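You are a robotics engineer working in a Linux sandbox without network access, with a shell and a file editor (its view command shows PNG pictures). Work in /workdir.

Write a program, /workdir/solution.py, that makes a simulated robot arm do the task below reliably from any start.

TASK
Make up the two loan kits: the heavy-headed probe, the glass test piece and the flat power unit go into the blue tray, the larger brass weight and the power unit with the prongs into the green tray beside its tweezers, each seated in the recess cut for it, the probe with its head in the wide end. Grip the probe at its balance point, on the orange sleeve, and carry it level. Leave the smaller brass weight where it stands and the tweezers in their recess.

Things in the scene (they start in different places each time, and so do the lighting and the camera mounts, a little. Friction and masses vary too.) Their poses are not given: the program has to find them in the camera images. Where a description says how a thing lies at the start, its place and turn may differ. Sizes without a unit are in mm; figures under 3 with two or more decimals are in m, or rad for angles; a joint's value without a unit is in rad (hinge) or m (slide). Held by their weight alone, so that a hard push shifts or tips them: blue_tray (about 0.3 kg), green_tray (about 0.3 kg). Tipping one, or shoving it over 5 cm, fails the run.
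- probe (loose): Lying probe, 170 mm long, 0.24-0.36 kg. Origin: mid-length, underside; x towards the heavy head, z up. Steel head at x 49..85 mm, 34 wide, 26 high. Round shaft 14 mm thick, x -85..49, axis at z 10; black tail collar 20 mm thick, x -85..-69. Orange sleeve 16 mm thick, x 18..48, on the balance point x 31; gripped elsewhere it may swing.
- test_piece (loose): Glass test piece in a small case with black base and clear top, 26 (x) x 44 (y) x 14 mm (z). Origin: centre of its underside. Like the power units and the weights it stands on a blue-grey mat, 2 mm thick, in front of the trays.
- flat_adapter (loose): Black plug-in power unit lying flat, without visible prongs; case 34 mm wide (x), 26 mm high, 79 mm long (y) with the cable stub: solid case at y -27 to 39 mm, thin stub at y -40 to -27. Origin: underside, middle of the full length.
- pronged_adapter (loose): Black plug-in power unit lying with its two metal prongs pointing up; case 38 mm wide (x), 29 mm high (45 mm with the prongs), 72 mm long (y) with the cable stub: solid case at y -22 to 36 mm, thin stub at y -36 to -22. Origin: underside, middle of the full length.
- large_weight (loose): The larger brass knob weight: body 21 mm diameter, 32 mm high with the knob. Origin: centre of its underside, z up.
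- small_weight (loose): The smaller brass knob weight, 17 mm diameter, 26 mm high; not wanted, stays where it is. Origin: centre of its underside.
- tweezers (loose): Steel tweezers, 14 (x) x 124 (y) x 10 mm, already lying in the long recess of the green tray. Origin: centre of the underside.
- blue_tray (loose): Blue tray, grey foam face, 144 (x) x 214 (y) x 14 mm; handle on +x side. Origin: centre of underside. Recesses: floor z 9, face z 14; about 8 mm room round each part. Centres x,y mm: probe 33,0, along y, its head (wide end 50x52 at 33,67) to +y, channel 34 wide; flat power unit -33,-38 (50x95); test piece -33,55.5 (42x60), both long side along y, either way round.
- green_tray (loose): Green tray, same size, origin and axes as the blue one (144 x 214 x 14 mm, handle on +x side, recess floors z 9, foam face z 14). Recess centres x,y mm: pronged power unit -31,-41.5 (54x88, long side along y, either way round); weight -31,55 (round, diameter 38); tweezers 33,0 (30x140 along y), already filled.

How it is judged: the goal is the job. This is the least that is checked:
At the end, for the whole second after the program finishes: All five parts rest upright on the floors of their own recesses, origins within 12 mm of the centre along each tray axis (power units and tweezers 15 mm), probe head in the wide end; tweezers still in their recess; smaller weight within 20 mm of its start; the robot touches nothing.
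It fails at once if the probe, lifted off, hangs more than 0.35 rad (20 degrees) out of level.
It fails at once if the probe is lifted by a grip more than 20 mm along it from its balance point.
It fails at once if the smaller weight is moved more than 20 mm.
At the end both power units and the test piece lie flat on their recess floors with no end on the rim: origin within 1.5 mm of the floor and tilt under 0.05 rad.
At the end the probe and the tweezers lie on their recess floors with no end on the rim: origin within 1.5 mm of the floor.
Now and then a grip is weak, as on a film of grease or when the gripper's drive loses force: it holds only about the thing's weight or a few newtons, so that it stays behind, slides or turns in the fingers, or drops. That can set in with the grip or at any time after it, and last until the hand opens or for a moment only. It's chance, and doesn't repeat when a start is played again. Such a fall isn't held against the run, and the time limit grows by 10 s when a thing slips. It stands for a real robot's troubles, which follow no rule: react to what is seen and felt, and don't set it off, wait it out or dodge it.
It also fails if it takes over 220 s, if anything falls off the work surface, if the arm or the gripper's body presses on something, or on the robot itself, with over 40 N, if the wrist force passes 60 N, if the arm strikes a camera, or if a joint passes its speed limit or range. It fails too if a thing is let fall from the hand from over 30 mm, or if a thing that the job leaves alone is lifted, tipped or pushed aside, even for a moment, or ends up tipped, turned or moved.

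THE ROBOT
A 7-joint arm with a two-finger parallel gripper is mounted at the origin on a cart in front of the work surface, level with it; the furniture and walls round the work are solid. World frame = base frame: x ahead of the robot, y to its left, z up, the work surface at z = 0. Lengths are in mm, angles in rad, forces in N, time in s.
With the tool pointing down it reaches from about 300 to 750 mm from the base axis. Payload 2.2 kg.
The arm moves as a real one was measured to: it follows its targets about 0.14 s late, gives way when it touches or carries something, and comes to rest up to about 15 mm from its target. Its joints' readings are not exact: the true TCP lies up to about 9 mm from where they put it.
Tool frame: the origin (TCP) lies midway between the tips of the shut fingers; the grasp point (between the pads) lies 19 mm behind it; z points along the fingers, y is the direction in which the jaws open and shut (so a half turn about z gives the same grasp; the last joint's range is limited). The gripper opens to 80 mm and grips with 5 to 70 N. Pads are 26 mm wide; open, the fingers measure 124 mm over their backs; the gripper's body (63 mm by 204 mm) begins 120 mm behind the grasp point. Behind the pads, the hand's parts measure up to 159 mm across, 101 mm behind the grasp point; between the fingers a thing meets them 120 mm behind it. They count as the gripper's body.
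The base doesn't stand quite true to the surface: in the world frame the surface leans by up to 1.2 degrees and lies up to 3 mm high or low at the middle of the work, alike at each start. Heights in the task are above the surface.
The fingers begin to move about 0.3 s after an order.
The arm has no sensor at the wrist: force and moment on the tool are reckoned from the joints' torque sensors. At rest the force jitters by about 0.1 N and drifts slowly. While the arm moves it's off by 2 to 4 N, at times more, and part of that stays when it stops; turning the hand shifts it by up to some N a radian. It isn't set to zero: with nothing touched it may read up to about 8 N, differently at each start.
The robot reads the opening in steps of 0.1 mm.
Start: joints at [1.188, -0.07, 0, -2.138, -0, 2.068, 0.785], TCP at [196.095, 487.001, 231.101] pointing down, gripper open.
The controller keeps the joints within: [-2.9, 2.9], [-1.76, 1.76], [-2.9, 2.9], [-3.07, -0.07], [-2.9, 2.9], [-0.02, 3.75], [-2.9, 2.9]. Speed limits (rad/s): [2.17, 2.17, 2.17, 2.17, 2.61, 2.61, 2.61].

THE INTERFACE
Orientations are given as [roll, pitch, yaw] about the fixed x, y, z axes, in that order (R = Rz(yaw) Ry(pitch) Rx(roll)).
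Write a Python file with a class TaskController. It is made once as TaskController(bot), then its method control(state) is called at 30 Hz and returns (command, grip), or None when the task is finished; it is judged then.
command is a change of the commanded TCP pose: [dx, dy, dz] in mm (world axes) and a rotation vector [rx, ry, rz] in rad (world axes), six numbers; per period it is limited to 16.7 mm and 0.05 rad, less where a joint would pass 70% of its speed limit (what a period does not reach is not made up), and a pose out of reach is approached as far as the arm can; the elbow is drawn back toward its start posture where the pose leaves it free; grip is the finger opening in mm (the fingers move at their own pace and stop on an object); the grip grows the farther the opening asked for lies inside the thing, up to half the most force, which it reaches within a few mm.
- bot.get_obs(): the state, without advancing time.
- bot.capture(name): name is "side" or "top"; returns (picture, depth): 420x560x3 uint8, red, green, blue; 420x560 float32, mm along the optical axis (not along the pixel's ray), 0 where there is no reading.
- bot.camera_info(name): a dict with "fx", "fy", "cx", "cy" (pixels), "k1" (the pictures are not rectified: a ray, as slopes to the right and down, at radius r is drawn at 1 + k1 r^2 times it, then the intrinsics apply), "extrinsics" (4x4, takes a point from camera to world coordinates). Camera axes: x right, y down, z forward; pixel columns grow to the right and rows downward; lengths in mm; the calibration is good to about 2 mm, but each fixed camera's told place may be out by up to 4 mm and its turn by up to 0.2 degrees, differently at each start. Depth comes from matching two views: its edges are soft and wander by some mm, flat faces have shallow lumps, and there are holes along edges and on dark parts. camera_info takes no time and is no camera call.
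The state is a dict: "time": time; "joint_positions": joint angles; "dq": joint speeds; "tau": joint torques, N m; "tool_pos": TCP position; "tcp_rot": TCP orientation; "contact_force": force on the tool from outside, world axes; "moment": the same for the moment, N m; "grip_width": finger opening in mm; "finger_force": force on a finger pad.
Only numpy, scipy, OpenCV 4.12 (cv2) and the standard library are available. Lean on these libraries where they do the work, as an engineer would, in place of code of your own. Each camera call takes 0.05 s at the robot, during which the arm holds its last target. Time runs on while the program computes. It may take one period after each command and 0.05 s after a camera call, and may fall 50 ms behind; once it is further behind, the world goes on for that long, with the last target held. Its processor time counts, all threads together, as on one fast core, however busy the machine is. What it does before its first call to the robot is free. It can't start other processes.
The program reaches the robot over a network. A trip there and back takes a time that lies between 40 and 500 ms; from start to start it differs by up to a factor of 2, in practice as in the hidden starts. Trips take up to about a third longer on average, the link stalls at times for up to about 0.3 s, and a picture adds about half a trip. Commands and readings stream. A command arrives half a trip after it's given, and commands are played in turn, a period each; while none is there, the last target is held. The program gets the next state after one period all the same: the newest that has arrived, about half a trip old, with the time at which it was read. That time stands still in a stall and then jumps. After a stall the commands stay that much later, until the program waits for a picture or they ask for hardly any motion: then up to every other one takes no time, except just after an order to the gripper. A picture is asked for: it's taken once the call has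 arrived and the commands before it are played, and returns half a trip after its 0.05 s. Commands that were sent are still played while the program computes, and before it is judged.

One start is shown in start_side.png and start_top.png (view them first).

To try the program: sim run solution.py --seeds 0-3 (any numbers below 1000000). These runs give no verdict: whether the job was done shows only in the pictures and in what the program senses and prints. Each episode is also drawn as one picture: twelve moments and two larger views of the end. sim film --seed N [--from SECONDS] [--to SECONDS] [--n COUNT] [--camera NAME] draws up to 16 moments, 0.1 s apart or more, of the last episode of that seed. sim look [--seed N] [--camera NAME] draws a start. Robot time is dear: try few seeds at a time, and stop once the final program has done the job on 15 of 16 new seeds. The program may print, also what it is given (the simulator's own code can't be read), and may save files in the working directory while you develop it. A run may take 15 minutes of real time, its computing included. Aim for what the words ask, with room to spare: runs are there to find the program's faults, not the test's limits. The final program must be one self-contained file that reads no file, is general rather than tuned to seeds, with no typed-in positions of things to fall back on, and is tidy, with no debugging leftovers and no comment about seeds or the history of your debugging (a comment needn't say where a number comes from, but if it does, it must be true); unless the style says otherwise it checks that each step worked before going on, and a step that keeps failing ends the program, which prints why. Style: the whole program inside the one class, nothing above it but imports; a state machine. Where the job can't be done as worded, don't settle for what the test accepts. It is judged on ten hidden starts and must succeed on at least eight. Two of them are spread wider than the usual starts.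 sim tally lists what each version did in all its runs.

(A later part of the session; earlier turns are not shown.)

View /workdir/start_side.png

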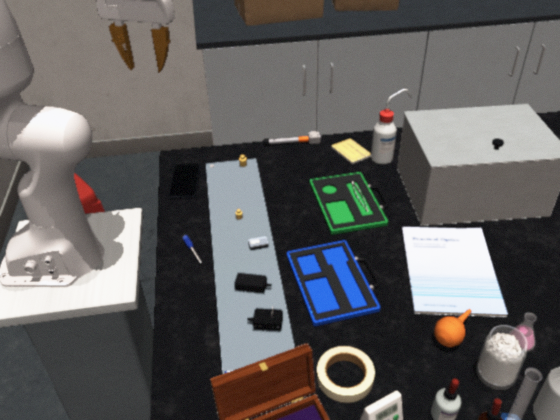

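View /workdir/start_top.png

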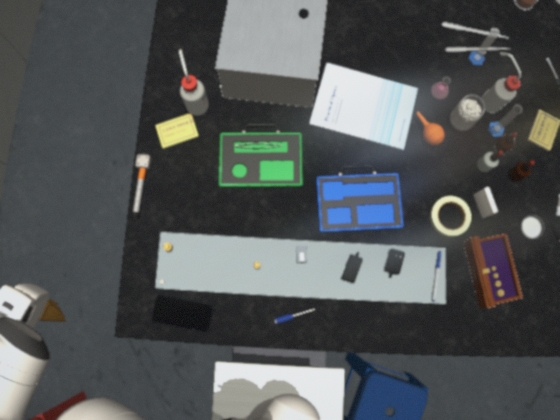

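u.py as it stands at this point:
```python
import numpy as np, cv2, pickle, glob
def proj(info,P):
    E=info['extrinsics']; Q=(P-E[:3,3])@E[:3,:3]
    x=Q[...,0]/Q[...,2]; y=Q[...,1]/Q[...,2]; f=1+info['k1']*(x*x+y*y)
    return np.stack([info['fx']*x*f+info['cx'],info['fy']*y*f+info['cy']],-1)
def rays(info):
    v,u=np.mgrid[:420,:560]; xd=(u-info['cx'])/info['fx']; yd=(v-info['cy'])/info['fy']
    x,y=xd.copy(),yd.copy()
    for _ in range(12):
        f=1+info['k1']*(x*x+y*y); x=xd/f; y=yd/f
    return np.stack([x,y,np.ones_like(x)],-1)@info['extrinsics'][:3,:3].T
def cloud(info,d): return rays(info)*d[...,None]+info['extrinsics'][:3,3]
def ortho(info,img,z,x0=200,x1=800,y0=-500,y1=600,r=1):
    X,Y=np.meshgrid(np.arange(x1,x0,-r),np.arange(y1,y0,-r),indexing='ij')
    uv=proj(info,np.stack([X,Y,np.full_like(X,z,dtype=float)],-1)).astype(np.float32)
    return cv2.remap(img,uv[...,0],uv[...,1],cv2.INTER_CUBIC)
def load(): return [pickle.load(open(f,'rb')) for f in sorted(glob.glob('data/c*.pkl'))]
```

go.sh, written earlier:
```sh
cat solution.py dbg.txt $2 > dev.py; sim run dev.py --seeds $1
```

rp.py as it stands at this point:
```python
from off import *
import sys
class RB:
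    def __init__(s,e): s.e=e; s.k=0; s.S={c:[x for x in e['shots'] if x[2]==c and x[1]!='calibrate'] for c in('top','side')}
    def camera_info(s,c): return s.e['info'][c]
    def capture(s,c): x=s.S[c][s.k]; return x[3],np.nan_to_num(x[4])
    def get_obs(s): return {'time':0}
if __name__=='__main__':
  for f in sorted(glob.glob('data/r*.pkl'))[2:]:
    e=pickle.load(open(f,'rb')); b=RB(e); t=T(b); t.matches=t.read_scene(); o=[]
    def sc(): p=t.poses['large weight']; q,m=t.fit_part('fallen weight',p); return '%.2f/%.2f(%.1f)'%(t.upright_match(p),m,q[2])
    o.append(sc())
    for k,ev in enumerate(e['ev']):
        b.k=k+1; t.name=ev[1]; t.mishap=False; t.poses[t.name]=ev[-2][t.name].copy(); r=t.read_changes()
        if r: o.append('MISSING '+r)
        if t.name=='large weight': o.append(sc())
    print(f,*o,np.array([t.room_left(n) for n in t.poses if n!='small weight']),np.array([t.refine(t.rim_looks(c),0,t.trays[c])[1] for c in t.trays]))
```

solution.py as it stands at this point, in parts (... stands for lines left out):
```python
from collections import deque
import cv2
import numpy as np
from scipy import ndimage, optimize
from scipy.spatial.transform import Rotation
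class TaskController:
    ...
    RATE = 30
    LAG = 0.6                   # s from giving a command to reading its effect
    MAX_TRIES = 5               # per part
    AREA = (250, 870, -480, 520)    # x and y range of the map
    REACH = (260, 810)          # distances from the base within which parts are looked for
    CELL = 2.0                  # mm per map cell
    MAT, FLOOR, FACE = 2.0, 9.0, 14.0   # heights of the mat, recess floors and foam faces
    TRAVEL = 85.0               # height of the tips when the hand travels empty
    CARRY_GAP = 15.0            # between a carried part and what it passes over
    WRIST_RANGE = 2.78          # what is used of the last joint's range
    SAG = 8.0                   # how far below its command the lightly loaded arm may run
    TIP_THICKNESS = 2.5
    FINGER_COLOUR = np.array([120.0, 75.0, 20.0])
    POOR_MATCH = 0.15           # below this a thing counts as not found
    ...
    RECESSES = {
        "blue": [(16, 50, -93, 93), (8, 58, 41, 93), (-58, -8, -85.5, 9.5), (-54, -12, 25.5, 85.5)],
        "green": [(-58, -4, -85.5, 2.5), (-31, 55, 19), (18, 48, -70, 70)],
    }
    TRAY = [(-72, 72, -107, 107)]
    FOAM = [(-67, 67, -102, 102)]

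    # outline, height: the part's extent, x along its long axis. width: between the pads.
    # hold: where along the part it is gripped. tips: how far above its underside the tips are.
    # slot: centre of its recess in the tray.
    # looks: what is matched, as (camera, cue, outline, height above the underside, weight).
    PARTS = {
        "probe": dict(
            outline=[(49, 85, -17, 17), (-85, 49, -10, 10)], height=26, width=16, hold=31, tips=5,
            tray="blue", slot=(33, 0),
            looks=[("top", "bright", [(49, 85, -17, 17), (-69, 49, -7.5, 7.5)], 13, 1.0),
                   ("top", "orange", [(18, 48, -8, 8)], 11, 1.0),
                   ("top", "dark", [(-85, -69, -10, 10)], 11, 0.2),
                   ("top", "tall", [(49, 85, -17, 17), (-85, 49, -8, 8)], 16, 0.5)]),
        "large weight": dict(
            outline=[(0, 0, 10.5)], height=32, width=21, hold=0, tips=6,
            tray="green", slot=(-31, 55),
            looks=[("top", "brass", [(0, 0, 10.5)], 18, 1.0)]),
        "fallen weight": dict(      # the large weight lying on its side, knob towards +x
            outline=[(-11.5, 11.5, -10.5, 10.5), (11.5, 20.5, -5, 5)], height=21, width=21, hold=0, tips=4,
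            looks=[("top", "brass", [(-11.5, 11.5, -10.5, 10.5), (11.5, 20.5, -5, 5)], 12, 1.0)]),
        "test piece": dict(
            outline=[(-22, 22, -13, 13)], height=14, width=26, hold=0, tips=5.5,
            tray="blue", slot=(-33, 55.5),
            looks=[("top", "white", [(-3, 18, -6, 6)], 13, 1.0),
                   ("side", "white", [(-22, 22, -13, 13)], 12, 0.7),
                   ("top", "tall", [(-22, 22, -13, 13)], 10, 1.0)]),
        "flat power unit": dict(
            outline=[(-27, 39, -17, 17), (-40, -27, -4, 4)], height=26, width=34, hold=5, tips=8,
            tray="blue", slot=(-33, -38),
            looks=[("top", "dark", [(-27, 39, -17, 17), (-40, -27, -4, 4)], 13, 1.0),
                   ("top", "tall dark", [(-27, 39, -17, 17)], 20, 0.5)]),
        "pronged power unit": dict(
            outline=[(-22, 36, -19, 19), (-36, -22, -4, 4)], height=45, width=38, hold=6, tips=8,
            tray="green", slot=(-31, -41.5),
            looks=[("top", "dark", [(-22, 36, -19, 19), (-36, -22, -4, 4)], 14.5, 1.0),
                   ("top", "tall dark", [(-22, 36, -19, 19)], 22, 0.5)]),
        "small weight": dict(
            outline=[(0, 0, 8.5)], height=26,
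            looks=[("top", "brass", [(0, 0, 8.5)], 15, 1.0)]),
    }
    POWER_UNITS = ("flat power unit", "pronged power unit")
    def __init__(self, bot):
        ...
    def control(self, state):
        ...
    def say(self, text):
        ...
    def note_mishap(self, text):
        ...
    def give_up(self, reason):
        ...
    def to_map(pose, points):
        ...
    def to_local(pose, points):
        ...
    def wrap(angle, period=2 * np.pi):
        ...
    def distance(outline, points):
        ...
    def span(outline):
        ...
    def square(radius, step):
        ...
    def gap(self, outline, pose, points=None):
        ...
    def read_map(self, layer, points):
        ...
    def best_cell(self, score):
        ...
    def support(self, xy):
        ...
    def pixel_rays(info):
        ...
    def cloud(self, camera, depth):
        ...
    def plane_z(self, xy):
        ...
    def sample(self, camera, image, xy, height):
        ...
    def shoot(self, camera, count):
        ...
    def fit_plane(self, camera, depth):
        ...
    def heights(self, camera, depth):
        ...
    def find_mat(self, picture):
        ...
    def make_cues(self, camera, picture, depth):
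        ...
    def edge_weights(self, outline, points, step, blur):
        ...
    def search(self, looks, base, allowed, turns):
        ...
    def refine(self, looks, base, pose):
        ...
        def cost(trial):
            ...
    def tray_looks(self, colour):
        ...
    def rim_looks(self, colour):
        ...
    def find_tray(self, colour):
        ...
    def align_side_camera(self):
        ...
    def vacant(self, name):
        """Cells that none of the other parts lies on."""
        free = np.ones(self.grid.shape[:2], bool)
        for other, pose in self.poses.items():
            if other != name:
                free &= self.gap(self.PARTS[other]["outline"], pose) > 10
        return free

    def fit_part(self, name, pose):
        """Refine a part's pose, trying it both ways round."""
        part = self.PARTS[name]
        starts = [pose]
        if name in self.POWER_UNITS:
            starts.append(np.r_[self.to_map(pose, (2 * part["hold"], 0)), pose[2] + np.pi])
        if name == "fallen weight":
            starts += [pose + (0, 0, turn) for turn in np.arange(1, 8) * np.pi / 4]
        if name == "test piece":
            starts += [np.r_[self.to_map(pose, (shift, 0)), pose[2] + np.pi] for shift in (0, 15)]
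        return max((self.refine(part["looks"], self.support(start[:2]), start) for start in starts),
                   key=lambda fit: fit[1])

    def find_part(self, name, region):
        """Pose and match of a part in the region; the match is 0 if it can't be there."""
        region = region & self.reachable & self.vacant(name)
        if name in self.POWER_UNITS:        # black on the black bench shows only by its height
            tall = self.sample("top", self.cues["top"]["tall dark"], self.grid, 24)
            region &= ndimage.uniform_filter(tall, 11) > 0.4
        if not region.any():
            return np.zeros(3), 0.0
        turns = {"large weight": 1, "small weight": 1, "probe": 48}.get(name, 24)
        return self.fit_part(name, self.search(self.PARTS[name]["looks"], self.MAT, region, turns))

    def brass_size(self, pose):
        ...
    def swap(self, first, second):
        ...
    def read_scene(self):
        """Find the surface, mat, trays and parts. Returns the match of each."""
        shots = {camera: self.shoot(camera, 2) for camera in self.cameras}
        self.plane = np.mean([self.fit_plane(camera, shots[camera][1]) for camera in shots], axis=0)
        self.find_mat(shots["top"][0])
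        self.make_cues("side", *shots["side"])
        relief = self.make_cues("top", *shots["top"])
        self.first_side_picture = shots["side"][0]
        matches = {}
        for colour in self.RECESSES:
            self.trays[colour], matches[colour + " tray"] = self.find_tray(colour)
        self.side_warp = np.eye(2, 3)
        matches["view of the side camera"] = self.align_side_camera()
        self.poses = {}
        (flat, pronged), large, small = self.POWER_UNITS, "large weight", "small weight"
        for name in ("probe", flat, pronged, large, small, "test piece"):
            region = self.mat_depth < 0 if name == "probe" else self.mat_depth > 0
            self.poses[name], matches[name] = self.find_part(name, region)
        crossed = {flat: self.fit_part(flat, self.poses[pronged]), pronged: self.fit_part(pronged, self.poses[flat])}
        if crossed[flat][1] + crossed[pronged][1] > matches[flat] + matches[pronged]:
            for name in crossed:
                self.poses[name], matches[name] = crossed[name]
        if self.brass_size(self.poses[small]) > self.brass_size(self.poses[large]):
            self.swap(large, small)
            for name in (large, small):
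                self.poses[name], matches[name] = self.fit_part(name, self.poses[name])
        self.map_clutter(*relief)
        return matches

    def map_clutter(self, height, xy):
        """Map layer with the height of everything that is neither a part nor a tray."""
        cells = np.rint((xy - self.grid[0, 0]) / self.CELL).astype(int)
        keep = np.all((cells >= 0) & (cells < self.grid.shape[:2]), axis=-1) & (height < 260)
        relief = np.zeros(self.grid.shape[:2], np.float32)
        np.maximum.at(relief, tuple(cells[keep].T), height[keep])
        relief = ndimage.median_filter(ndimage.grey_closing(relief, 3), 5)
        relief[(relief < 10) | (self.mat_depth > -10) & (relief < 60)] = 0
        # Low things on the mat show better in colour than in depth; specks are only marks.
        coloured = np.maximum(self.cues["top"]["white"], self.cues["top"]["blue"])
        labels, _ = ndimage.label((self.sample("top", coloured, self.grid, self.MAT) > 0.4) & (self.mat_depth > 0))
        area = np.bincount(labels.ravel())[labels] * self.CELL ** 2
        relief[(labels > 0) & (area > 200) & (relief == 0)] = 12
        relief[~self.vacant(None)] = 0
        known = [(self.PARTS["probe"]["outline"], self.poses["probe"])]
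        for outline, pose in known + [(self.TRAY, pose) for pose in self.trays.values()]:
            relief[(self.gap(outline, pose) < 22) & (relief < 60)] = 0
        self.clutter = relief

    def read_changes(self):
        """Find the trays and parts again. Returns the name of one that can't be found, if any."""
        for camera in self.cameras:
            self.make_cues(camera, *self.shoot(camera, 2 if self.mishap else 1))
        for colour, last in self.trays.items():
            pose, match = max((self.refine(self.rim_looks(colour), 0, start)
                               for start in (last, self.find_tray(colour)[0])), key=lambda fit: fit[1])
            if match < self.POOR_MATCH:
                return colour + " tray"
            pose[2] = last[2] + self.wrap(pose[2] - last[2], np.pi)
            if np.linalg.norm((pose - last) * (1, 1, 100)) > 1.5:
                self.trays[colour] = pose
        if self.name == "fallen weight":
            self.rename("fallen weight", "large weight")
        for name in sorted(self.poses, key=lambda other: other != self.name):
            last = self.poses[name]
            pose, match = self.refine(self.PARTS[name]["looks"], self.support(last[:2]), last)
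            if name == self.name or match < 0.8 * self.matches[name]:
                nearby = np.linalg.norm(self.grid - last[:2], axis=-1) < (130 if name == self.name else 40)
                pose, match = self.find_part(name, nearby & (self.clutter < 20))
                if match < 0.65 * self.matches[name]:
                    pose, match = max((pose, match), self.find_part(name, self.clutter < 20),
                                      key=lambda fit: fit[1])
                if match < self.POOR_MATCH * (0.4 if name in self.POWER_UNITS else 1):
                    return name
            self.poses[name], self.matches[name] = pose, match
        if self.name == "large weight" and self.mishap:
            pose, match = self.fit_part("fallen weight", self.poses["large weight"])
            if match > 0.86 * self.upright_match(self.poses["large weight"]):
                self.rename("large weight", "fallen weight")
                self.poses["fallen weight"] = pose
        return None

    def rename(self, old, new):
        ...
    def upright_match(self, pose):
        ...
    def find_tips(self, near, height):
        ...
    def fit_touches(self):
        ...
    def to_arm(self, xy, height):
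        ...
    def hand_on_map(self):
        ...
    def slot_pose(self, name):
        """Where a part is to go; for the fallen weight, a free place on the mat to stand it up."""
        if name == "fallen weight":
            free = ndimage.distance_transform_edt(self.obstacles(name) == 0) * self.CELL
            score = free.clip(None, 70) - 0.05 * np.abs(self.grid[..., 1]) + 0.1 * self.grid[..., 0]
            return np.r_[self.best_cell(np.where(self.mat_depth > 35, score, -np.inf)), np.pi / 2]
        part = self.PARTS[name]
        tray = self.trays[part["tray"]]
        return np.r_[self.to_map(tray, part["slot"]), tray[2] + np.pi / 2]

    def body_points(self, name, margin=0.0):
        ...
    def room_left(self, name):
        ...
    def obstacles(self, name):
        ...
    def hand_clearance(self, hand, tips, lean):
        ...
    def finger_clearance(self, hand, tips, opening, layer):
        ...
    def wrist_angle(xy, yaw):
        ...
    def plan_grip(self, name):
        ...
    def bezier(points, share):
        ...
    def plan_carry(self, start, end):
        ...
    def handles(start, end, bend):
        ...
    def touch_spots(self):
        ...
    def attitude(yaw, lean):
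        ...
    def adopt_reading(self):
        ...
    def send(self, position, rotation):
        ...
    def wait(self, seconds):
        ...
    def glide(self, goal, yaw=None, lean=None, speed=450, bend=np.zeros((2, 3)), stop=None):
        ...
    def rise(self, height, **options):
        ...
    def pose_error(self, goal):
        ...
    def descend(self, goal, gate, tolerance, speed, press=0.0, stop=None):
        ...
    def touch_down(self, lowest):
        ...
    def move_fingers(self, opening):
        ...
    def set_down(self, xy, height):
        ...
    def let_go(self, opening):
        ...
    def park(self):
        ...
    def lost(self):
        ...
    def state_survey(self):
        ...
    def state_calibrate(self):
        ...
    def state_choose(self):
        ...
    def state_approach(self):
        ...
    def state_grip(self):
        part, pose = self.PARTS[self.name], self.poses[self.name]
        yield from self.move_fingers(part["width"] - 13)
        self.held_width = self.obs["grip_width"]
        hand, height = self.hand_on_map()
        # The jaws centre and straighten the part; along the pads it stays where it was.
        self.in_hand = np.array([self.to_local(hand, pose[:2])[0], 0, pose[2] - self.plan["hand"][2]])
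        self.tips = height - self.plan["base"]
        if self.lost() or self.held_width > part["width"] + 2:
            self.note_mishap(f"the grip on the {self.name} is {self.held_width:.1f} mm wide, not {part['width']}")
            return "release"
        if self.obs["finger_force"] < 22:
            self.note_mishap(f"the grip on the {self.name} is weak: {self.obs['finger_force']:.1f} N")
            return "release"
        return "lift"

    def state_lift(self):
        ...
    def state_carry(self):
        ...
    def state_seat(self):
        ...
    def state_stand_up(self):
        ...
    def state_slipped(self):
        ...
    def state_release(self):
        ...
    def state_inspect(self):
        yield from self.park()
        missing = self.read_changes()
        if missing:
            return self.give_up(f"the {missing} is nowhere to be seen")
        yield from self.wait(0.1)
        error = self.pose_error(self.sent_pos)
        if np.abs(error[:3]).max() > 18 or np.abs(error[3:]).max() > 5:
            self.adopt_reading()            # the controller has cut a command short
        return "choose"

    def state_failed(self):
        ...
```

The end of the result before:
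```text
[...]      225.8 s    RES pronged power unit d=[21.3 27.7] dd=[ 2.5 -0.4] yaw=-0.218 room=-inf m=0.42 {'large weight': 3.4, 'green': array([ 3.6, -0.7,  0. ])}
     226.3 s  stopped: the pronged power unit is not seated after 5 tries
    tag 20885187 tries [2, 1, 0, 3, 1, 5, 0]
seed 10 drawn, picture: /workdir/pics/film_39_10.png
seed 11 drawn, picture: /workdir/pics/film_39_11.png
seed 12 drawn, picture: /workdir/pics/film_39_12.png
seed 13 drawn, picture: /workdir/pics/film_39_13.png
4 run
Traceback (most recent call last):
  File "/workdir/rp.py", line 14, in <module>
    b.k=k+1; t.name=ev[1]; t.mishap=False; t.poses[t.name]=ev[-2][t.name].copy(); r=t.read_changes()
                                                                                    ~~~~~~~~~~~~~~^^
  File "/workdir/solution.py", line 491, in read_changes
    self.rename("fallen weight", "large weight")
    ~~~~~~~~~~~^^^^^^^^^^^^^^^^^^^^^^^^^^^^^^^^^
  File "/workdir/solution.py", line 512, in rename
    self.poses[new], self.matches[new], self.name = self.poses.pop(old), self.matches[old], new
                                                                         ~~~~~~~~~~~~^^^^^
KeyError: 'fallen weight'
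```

```bash
cd /workdir; cat > z.py <<'E'
from u import *
import sys
T=[]
for a in sys.argv[1:]:
    tag,t,x,y=a.split(':'); x=float(x);y=float(y); e=pickle.load(open('data/r%s.pkl'%tag,'rb')); r=[]
    for c in('top','side'):
        s=min([s for s in e['shots'] if s[2]==c and s[1]!='calibrate'],key=lambda s:abs(s[0]-float(t)))
        r.append(ortho(e['info'][c],np.clip(255*(s[3]/255)**.65,0,255).astype(np.uint8),15,x-100,x+100,y-100,y+100,0.5))
        if c=='top':
            P=cloud(e['info'][c],np.nan_to_num(s[4])); z=P[...,2]-P[...,:2]@e['plane'][:2]-e['plane'][2]
            r.append(ortho(e['info'][c],cv2.applyColorMap(np.clip((z+5)*5,0,255).astype(np.uint8),cv2.COLORMAP_TURBO)[...,::-1].copy(),15,x-100,x+100,y-100,y+100,0.5))
    T.append(np.hstack(r))
if len(T)%2: T.append(T[0]*0)
cv2.imwrite('a.png',np.vstack([np.hstack(T[i:i+2]) for i in range(0,len(T),2)])[...,::-1])
E
python3 z.py 20884176:130:500:70 20884176:148:520:60 20883904:109:580:150 20883904:126:550:120 20885533:98:530:-120 20885533:117:570:-130 20885187:167:560:30 20885187:186:620:30
```

View /workdir/a.png

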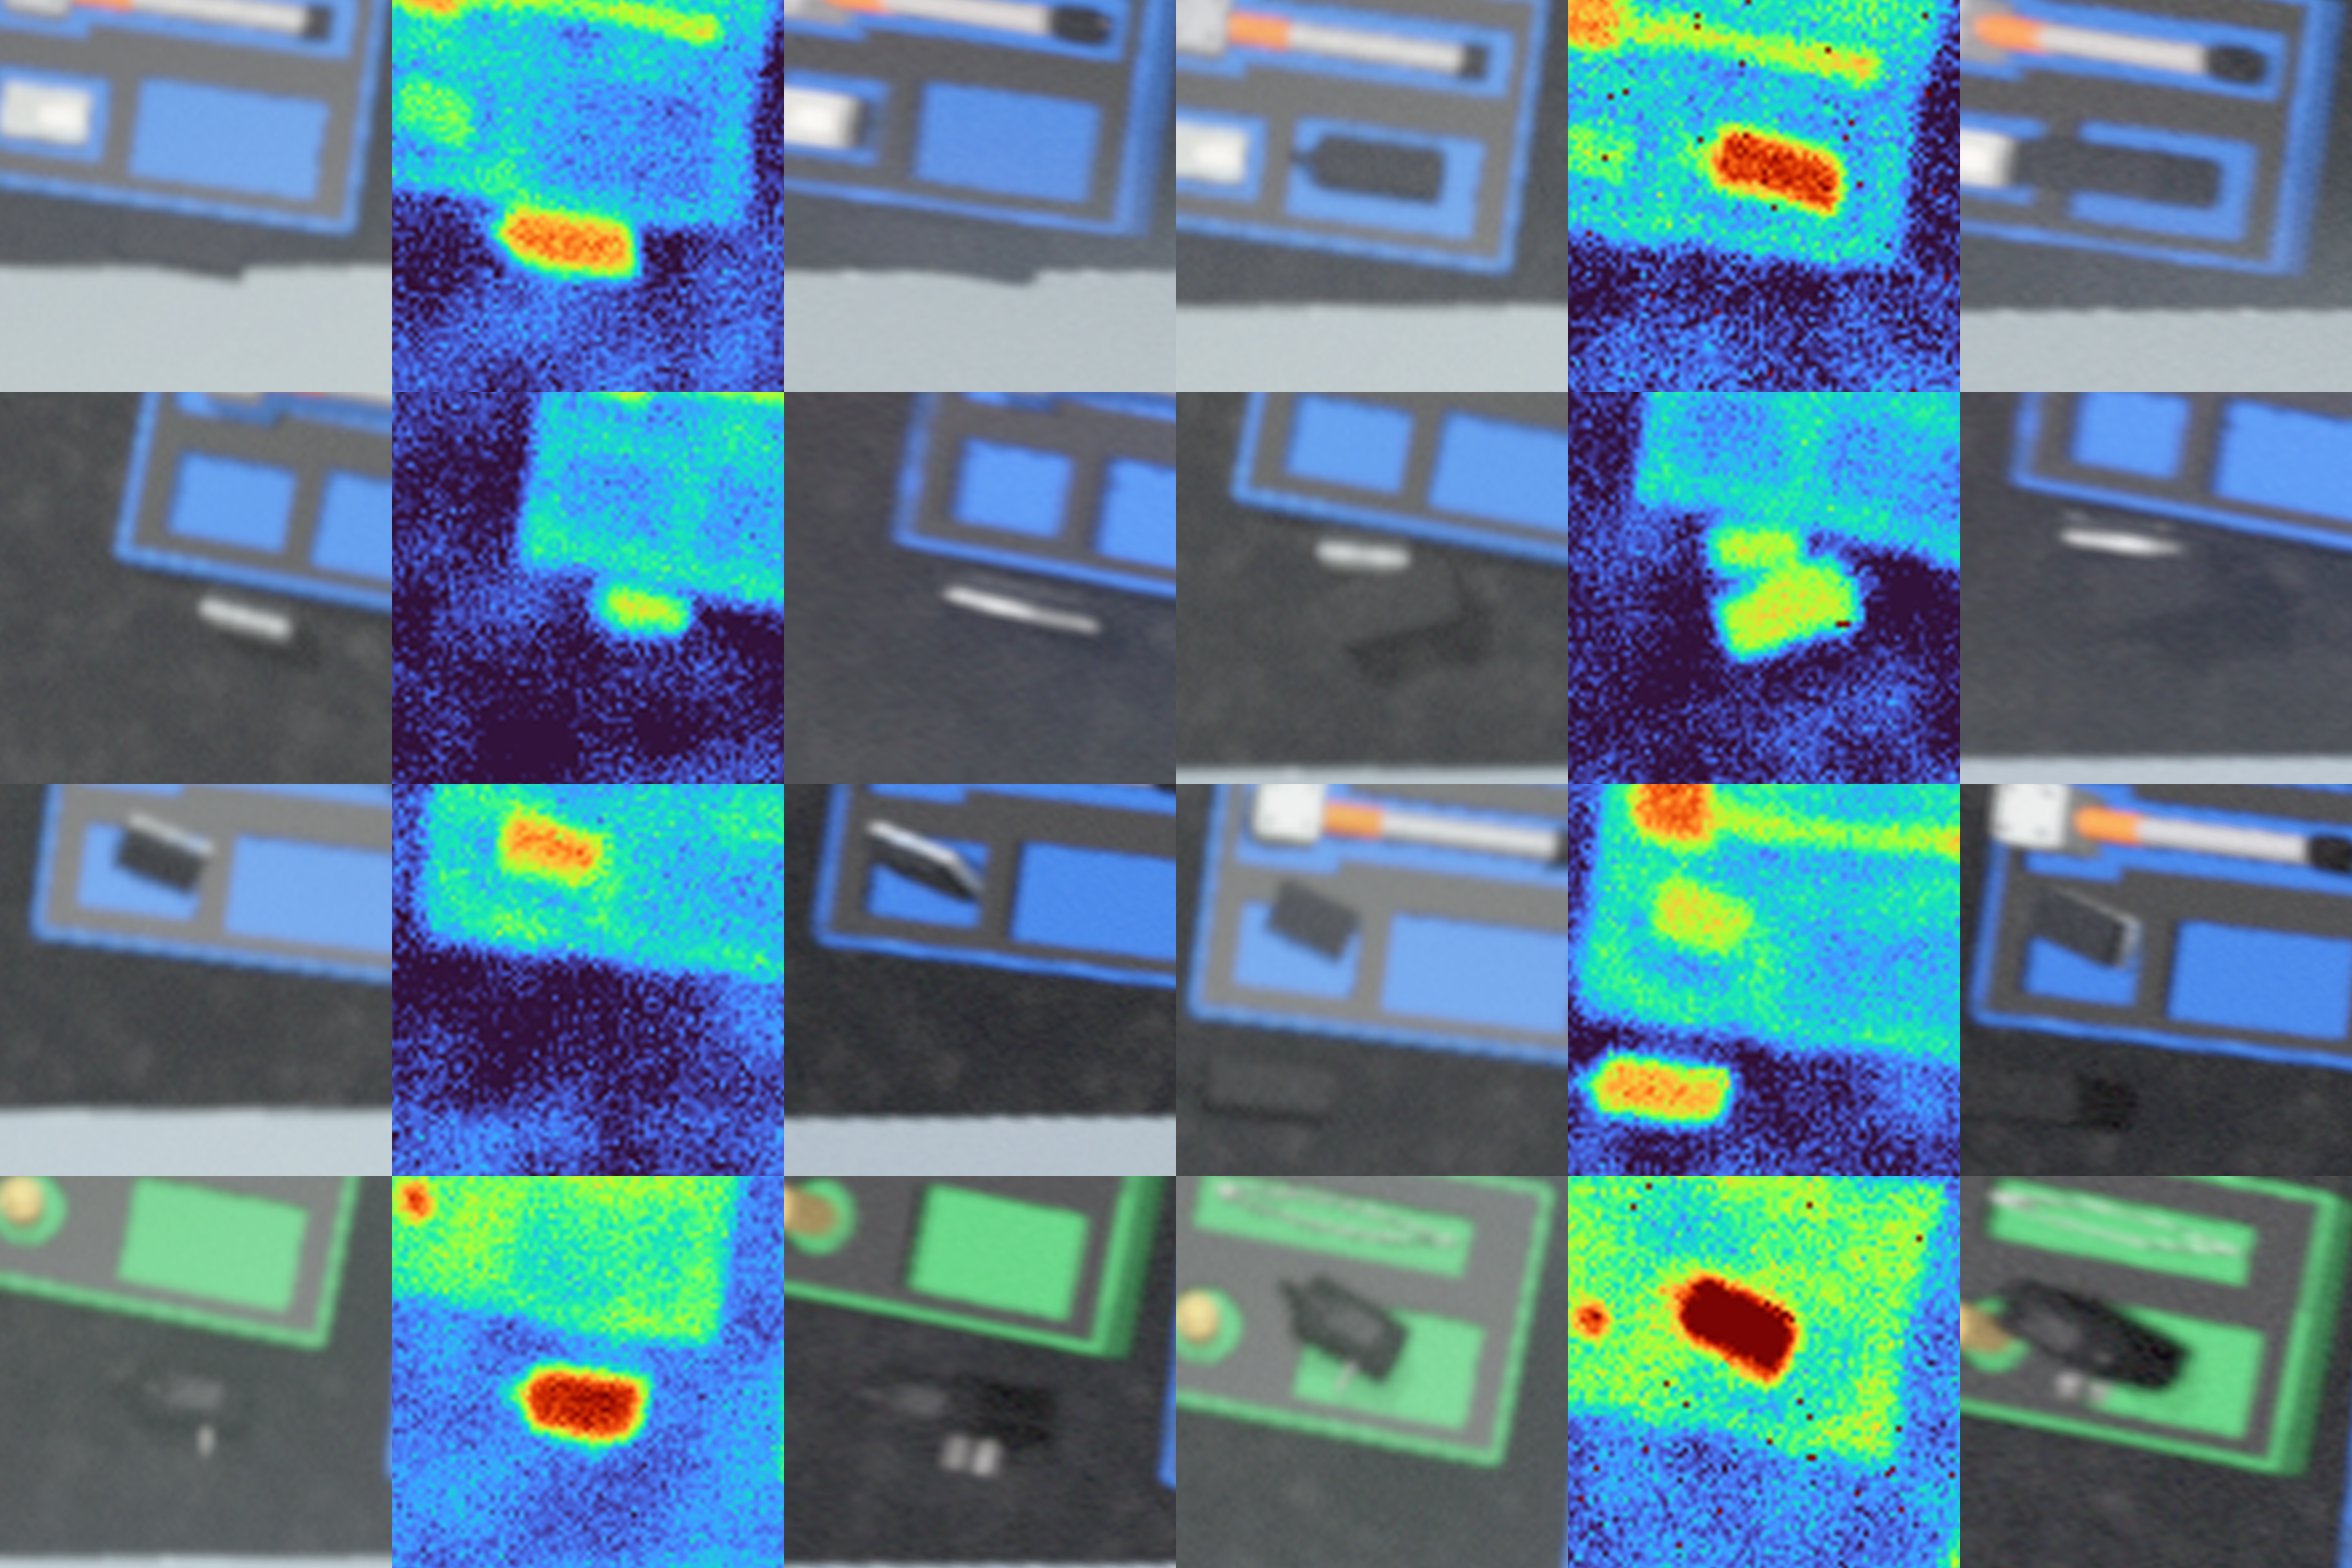

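```bash
cd /workdir; python3 - <<'E'
s=open('solution.py').read()
def rep(a,b,n=1):
    global s
    assert s.count(a)==n,(a,s.count(a)); s=s.replace(a,b)
def between(a,b,new):
    global s
    i=s.index(a); j=s.index(b,i); s=s[:i]+new+s[j:]
between('''        for name in sorted(self.poses, key=lambda other: other != self.name):''','''        if self.name == "large weight" and self.mishap''','''        risen = ndimage.maximum_filter(self.height_map() - self.first_heights > 6, 9) & (self.clutter < 20)
        for name in sorted(self.poses, key=lambda other: other != self.name):
            last = self.poses[name]
            pose, match = self.match_part(name, last)
            if name == self.name or match < 0.8 * self.matches[name]:
                known = [last, self.first_poses[name]]
                close = np.min([np.linalg.norm(self.grid - p[:2], axis=-1) for p in known], axis=0) < 25
                pose, match = self.find_part(name, risen | close)
                if match < self.POOR_MATCH:
                    return name
            self.poses[name], self.matches[name] = pose, match
''')
rep('''        return max((self.refine(part["looks"], self.support(start[:2]), start) for start in starts),
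                   key=lambda fit: fit[1])
''','''        return max((self.match_part(name, start) for start in starts), key=lambda fit: fit[1])
''')
rep('''    def fit_part(self''','''    def match_part(self, name, pose):
        looks, base = self.PARTS[name]["looks"], self.support(pose[:2])
        if name in self.POWER_UNITS and base == 0:      # black on the black bench shows only by its height
            looks = looks[1:]
        return self.refine(looks, base, pose)

    def fit_part(self''')
rep('''        if name in self.POWER_UNITS:        # black on the black bench shows only by its height
''','''        if name in self.POWER_UNITS:
''')
rep('''        if name == "fallen weight":
            starts +=''','''        if name == "fallen weight" or name in self.POWER_UNITS and self.support(pose[:2]) == 0:
            starts +=''')
rep('''        self.map_clutter(*relief)
''','''        self.map_clutter(*relief)
        self.first_poses, self.first_heights = dict(self.poses), self.height_map()
''')
rep('''    def map_clutter(''','''    def height_map(self):
        return ndimage.uniform_filter(self.sample("top", self.cues["top"]["height"], self.grid, self.FACE), 5)

    def map_clutter(''')
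rep('''("top", "tall dark", [(-27, 39, -17, 17)], 20, 0.5)''','''("top", "tall dark", [(-27, 39, -17, 17)], 20, 0.5)''')
rep("height=26, width=16,","height=26, width=16, give=7,")
rep("height=32, width=21,","height=32, width=21, give=8.5,")
rep("height=21, width=21, hold=0, tips=4,","height=21, width=21, give=8.5,\n            hold=0, tips=4,")
rep("height=14, width=26,","height=14, width=26, give=7,")
rep("height=26, width=34,","height=26, width=34, give=6,")
rep("height=45, width=38,","height=45, width=38, give=6,")
rep("width: between the pads.\n","width: between the pads.\n    # give: how much less than that the opening may read, the pads being soft.\n")
rep('''if self.lost() or self.held_width > part["width"] + 2:''','''if not -part["give"] < self.held_width - part["width"] < 2:''')
rep("is nowhere to be seen","can't be found lying the right way up")
open('solution.py','w').write(s)
t=open('drop.txt').read()
t=t.replace("s.drops={n:s.rng.uniform(.25,.65) for n in ['probe','test piece',str(s.rng.choice(['flat power unit','pronged power unit']))]}","s.drops={n:s.rng.uniform(.2,.5) for n in ['large weight',str(s.rng.choice(['flat power unit','pronged power unit']))]}")
open('drop.txt','w').write(t)
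E
cat > rp2.py <<'E'
from rp import *
for f in sorted(glob.glob('data/r*.pkl'))[2:]:
    e=pickle.load(open(f,'rb'))
    if not e['ev']: continue
    b=RB(e); t=T(b); t.matches=t.read_scene(); o=[]
    for k,ev in enumerate(e['ev']):
        if 'fallen' in ev[1]: continue
        b.k=k+1; t.name=ev[1]; t.mishap=False; t.poses[t.name]=(ev[2] if len(ev)==7 else ev[-2][t.name]).copy(); t0=time.process_time(); r=t.read_changes()
        p,q=t.poses[t.name],ev[-2][t.name]
        if r: o.append('MISSING '+r); break
        if np.linalg.norm(p[:2]-q[:2])>1.5 or t.matches[t.name]<.3: o.append(f'[{ev[0]:.0f} {t.name[:6]} {p} was {q} m={t.matches[t.name]:.2f}]')
    print(f,'%.1fs'%(time.process_time()-t0),*o)
E
python3 rp2.py
```

```text
data/r18980143.pkl 0.9s
data/r18980292.pkl 0.7s
data/r18981495.pkl 0.5s [58 test p [657.52 139.31   1.36] was [657.52 139.31   1.36] m=0.28]
data/r19325434.pkl 1.5s
data/r19326802.pkl 1.7s
data/r19327287.pkl 1.7s
data/r19327332.pkl 1.8s
data/r19511310.pkl 1.5s
data/r19517946.pkl 1.6s
data/r20095223.pkl 2.0s
data/r20095238.pkl 0.7s
data/r20883904.pkl 0.8s [110 test p [ 496.93 -434.28    5.12] was [ 583.24 -442.93    4.12] m=0.36] [128 flat p [541.18 102.96   8.18] was [546.18  99.85   2.13] m=0.41] [138 flat p [543.27 101.53   1.95] was [547.17  99.44   2.08] m=0.40] [149 flat p [542.99 101.73   8.17] was [542.47 113.51   4.85] m=0.37]
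data/r20884176.pkl 0.8s [132 flat p [470.84  75.06   7.71] was [472.69  74.46   7.72] m=0.36] [162 flat p [525.65  66.12   4.48] was [525.65  66.12   4.48] m=0.30] [191 flat p [524.9   68.9    4.43] was [524.91  68.86   4.44] m=0.29]
data/r20885187.pkl 0.7s [168 pronge [539.85  26.31   7.55] was [553.25  26.4    2.2 ] m=0.43]
data/r20885533.pkl 0.7s [99 test p [ 573.15 -384.83    5.59] was [ 521.02 -383.21    3.82] m=0.28] [118 flat p [603.69 -89.88   1.39] was [603.74 -89.92   1.39] m=0.24]
```

```bash
cd /workdir; python3 - <<'E'
s=open('solution.py').read()
a="        risen = ndimage.maximum_filter(self.height_map() - self.first_heights > 6, 9) & (self.clutter < 20)\n"
assert a in s
s=s.replace(a,"""        risen = (self.height_map() - self.first_heights > 6) & (ndimage.maximum_filter(self.clutter, 17) == 0)
        risen = ndimage.maximum_filter(ndimage.binary_opening(risen, iterations=2), 9)
""")
open('solution.py','w').write(s)
E
python3 rp2.py | cut -c1-220; bash go.sh 14-16 drop.txt | grep -v -e WEAK -e 'seat h' | cut -c1-150
```

```text
data/r18980143.pkl 0.7s
data/r18980292.pkl 0.6s
data/r18981495.pkl 0.7s [58 test p [657.52 139.31   1.36] was [657.52 139.31   1.36] m=0.28]
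data/r19325434.pkl 0.6s
data/r19326802.pkl 0.6s
data/r19327287.pkl 0.6s
data/r19327332.pkl 0.6s
data/r19511310.pkl 0.7s
data/r19517946.pkl 0.6s
data/r20095223.pkl 0.6s
data/r20095238.pkl 0.6s
data/r20883904.pkl 1.0s MISSING test piece
data/r20884176.pkl 0.6s [132 flat p [470.84  75.06   7.71] was [472.69  74.46   7.72] m=0.36] [162 flat p [525.65  66.12   4.48] was [525.65  66.12   4.48] m=0.30] [191 flat p [524.9   68.9    4.43] was [524.91  68.86   
data/r20885187.pkl 0.6s [168 pronge [539.85  26.31   7.55] was [553.25  26.4    2.2 ] m=0.43]
data/r20885533.pkl 1.0s MISSING test piece
seed 14: ran (199.02 s, 9.54 s of it while the program computed)
  peaks (forces smoothed over 0.04 s; joint_speed as a share of its limit): {'wrist_N': 10.32, 'joint_speed': 0.51}
  printed:
      21.4 s  touch [ 6.1 -9.3  3.9] m=0.30 [-4.8 -0.6 -0.2] m=0.41 [-1.2 -1.4  1.7] m=0.30 [ 0.1 -1.2 -0.3] m=0.31 
      28.1 s  GRIP probe [513.46 241.39   1.51] spin 0.2 lean (0, 0) clr 12/99 3.6s True err=[-0.3 -0.1 -1.   0.7  0.3 -0.5] w=12.8 f=35 tips=5.2
      42.6 s    RES probe d=[0.2 0.1] dd=[-0.9 -0.7] yaw=-0.012 room=6.2 m=0.49 {}
      52.2 s  GRIP large weight [ 360.46 -289.12    1.83] spin 0.0 lean (0, 0) clr 10/99 3.8s True err=[-1.8 -0.5 -0.9 -0.7  0.4  0.5] w=17.2 f=35 tip
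      55.2 s  TESTDROP large weight 0.25
      56.2 s  the large weight slipped
      62.0 s    upright 0.53 fallen 0.55
      62.0 s    RES fallen weight d=[22.5 51.9] dd=[ -67.3 -115.9] yaw=-1.330 room=-inf m=0.52 {}
      69.9 s  GRIP test piece [420.69  91.04   2.86] spin -1.1 lean (0, 0) clr 12/99 3.7s True err=[-0.5 -0.2 -0.9  0.1 -0.1  0.1] w=23.4 f=35 tips=5.
      81.7 s    RES test piece d=[ 2.1 -2.2] dd=[-0.1 -2.2] yaw=-0.022 room=5.2 m=0.38 {}
      90.4 s  GRIP flat power unit [416.18 -48.99   2.86] spin -1.1 lean (0, 0) clr 12/99 3.7s True err=[-1.4  0.1 -0.9  0.1 -0.2 -0. ] w=31.8 f=35 ti
     102.4 s    RES flat power unit d=[2.  0.2] dd=[-0.7  0. ] yaw=0.003 room=5.9 m=0.53 {}
     110.1 s  GRIP fallen weight [450.47 -90.07   0.24] spin 1.3 lean (0, 0) clr 12/99 3.7s True err=[-0.8 -0.5 -1.   0.1 -0.1  1. ] w=17.6 f=35 tips=
     139.8 s    upright 0.64 fallen 0.40
     139.8 s    RES large weight d=[-186.7 -155.6] dd=[2.7 3.6] yaw=1.316 room=-inf m=0.64 {}
     147.6 s  GRIP large weight [434.53   4.9    1.57] spin 0.0 lean (0, 0) clr 12/99 3.7s True err=[-0.8  0.6 -0.9  0.1 -0.1  0.1] w=17.2 f=35 tips=6
     158.8 s    RES large weight d=[-0.1  0.6] dd=[-1.9  0.1] yaw=1.526 room=8.0 m=0.61 {}
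     166.6 s  GRIP pronged power unit [ 418.41 -243.37    2.15] spin -0.5 lean (0, 0) clr 12/92 3.5s True err=[-1.5 -1.6 -1.  -0.8  0.4  0.4] w=36.0 f
     171.4 s  TESTDROP pronged power unit 0.50
     172.4 s  the pronged power unit slipped
     178.2 s    RES pronged power unit d=[-121.2  -66.2] dd=[-50.7 -37.4] yaw=-0.435 room=-inf m=0.47 {}
     186.2 s  GRIP pronged power unit [506.85  -7.37   1.23] spin 0.4 lean (0, 0) clr 12/92 4.3s True err=[-1.  -0.7 -0.9 -0.3 -0.   0.2] w=35.9 f=35 
     197.1 s    RES pronged power unit d=[ 1.9 -0.5] dd=[ 0.5 -0. ] yaw=0.013 room=5.7 m=0.45 {}
     197.5 s  all five parts are seated
    tag 21727527 tries [1, 2, 1, 1, 1, 2, 0]
seed 15: stopped at 220.01 s: out of time (220.01 s, 10.62 s of it while the program computed)
  peaks (forces smoothed over 0.04 s; joint_speed as a share of its limit): {'wrist_N': 13.43, 'joint_speed': 0.5}
  printed:
      22.2 s  touch [ 6.  -8.3  0. ] m=0.30 [-4.3 -1.6  1.1] m=0.39 [-0.6 -0.4  1.2] m=0.34 [ 0.7 -0.6 -0.3] m=0.32 
      27.5 s  GRIP probe [507.18 348.24  -0.35] spin 1.7 lean (0, 0) clr 12/99 3.2s True err=[-0.7  1.  -0.5  0.4  0.1 -0.5] w=12.9 f=35 tips=5.7
      41.7 s    RES probe d=[ 0.2 -2. ] dd=[-1.2 -2.2] yaw=-0.023 room=5.4 m=0.41 {}
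      50.1 s  GRIP large weight [431.81  68.52   1.31] spin 0.0 lean (0, 0) clr 12/99 3.7s True err=[-0.2 -0.2 -1.   0.  -0.1  0.1] w=17.1 f=35 tips=6
      51.9 s  TESTDROP large weight 0.45
      53.0 s  the large weight slipped
      59.5 s    upright 0.45 fallen 0.48
      59.5 s    RES fallen weight d=[ 86.  -89.7] dd=[-20.4  20.7] yaw=0.815 room=-inf m=0.41 {}
      67.4 s  GRIP fallen weight [513.98 -51.72   2.39] spin -0.8 lean (0, 0) clr 12/99 3.4s True err=[-0.5 -1.3 -1.  -0.4 -0.1  0.3] w=17.5 f=35 tips
      96.9 s    upright 0.54 fallen 0.31
      96.9 s    RES large weight d=[-108.    98.9] dd=[ 0.4 -7.8] yaw=-1.456 room=-inf m=0.54 {}
     104.7 s  GRIP large weight [431.5   25.48   1.57] spin 0.0 lean (0, 0) clr 12/99 3.8s True err=[-0.5 -0.2 -0.9  0.  -0.1  0.1] w=17.2 f=35 tips=6
     115.7 s    RES large weight d=[0.6 1.5] dd=[-0.6  1.3] yaw=-1.403 room=7.0 m=0.56 {}
     123.5 s  GRIP test piece [420.23 162.94   2.96] spin -1.6 lean (0, 0) clr 12/99 3.8s True err=[-0.1 -0.4 -0.9  0.2 -0.   0.1] w=23.4 f=35 tips=5.
     134.6 s    RES test piece d=[-0.3 -2. ] dd=[-0.9 -2.6] yaw=-0.113 room=4.7 m=0.32 {}
     142.6 s  GRIP flat power unit [ 392.15 -302.92    1.31] spin 0.1 lean (0, 0) clr 12/74 3.2s True err=[-1.6 -1.7 -1.  -0.7  0.4  0.5] w=31.8 f=35 
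     155.6 s    RES flat power unit d=[ 1.9 -1.6] dd=[-0.2 -1. ] yaw=0.009 room=5.5 m=0.45 {}
     163.7 s  GRIP pronged power unit [ 373.82 -204.36    1.75] spin -0.2 lean (0, 0) clr 12/99 3.9s True err=[-0.7  0.3 -0.9 -0.1 -0.1  0.1] w=35.9 f
     165.5 s  TESTDROP pronged power unit 0.42
     166.6 s  the pronged power unit slipped
     173.3 s    RES pronged power unit d=[-53.7  10.4] dd=[-49.7   6.3] yaw=-0.022 room=-inf m=0.58 {}
     181.6 s  the grip on the pronged power unit is 42.5 mm wide, not 38
     181.6 s  GRIP pronged power unit [ 479.54 -165.33    1.49] spin 0.0 lean (0, 0) clr 12/99 4.1s True err=[-1.9 -0.9 -1.  -0.6  0.2  0.4] w=42.5 f=
     187.5 s    RES pronged power unit d=[-51.5  10.4] dd=[0.5 0.2] yaw=-0.027 room=-inf m=0.60 {}
     195.8 s  the grip on the pronged power unit is 42.4 mm wide, not 38
     195.8 s  GRIP pronged power unit [ 481.74 -165.28    1.48] spin 0.0 lean (0, 0) clr 12/99 4.1s True err=[-1.9 -0.7 -1.  -0.7  0.2  0.5] w=42.4 f=
     201.7 s    RES pronged power unit d=[-49.9   9.3] dd=[-0.2 -0.9] yaw=-0.012 room=-inf m=0.61 {}
     210.2 s  the grip on the pronged power unit is 42.2 mm wide, not 38
     210.2 s  GRIP pronged power unit [ 483.38 -166.39    1.5 ] spin 0.0 lean (0, 0) clr 12/99 4.1s True err=[-1.9 -1.  -1.  -0.7  0.2  0.5] w=42.2 f=
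     216.1 s    RES pronged power unit d=[-50.2   9.6] dd=[ 0.4 -0.4] yaw=-0.017 room=-inf m=0.60 {'green': array([ 1.7, -0.5,  0. ])}
    tag 21727541 tries [1, 2, 1, 1, 1, 5, 0]
seed 16: ran (120.08 s, 8.73 s of it while the program computed)
  peaks (forces smoothed over 0.04 s; joint_speed as a share of its limit): {'wrist_N': 11.86, 'joint_speed': 0.51}
  printed:
      22.5 s  touch [ 6.2 -0.4 -1. ] m=0.29 [-2.8 -1.6 -0.6] m=0.41 [-1.3 -1.6  1.3] m=0.26 [ 1.  -0.  -0.3] m=0.33 
      28.7 s  GRIP probe [534.96 260.03   1.46] spin -3.1 lean (0, 0) clr 12/99 3.2s True err=[-0.4  0.3 -0.6  0.5  0.1 -0.1] w=12.9 f=35 tips=5.3
      44.7 s    RES probe d=[ 2.3 -2.7] dd=[-0.2 -2.2] yaw=-0.018 room=3.7 m=0.46 {}
      52.3 s  GRIP large weight [354.93 285.44   0.  ] spin 0.0 lean (0, 0) clr 12/99 3.7s True err=[-0.4 -0.1 -0.9 -0.  -0.1 -0.5] w=17.2 f=35 tips=6
      54.1 s  TESTDROP large weight 0.21
      55.1 s  the large weight slipped
      60.8 s    upright 0.43 fallen 0.46
      60.8 s    RES fallen weight d=[71.9 47.7] dd=[-35.4  58.7] yaw=-0.910 room=-inf m=0.41 {}
      67.4 s  the grip on the fallen weight is 8.1 mm wide, not 21
      67.4 s  GRIP fallen weight [487.93 177.68   0.66] spin 0.9 lean (0, 0) clr 12/99 2.9s True err=[ 0.4 -1.  -1.  -0.3 -0.3 -0. ] w=8.1 f=3 tips=19
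      72.2 s    upright 0.43 fallen 0.46
      72.2 s    RES fallen weight d=[74.9 49.6] dd=[3.2 1.6] yaw=-0.902 room=-inf m=0.41 {}
      78.6 s  the grip on the fallen weight is 8.1 mm wide, not 21
      78.6 s  GRIP fallen weight [490.88 179.59   0.67] spin 0.9 lean (0, 0) clr 12/99 2.9s True err=[ 0.5 -1.  -1.  -0.4 -0.3  0. ] w=8.1 f=3 tips=19
      83.4 s    upright 0.43 fallen 0.46
      83.4 s    RES fallen weight d=[77.7 51.4] dd=[3.1 1.5] yaw=-0.908 room=-inf m=0.40 {}
      89.8 s  the grip on the fallen weight is 8.1 mm wide, not 21
      89.8 s  GRIP fallen weight [493.75 181.37   0.66] spin 0.9 lean (0, 0) clr 12/99 2.9s True err=[ 0.6 -1.  -1.  -0.4 -0.3  0. ] w=8.1 f=3 tips=19
      94.7 s    upright 0.43 fallen 0.46
      94.7 s    RES fallen weight d=[80.4 53.2] dd=[2.9 1.5] yaw=-0.918 room=-inf m=0.41 {}
     101.4 s  the grip on the fallen weight is 8.1 mm wide, not 21
     101.4 s  GRIP fallen weight [496.36 183.23   0.65] spin 0.9 lean (0, 0) clr 12/99 3.1s True err=[ 0.9 -0.8 -1.  -0.6 -0.3  0.2] w=8.1 f=3 tips=19
     106.4 s    upright 0.43 fallen 0.46
     106.4 s    RES fallen weight d=[82.6 55.7] dd=[2.9 1.6] yaw=-0.920 room=-inf m=0.40 {}
     113.0 s  the grip on the fallen weight is 8.1 mm wide, not 21
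     113.0 s  GRIP fallen weight [498.64 185.69   0.65] spin 0.9 lean (0, 0) clr 12/99 3.0s True err=[ 0.8 -0.9 -1.  -0.5 -0.3  0.1] w=8.1 f=3 tips=19
     117.8 s    upright 0.43 fallen 0.46
     117.8 s    RES fallen weight d=[84.9 58. ] dd=[2.8 1.5] yaw=-0.929 room=-inf m=0.40 {}
     118.4 s  stopped: the fallen weight is not seated after 5 tries
    tag 21727537 tries [1, 1, 5, 0, 0, 0, 0]
seed 14 drawn, picture: /workdir/pics/film_42_14.png
seed 15 drawn, picture: /workdir/pics/film_42_15.png
seed 16 drawn, picture: /workdir/pics/film_42_16.png
3 run
```

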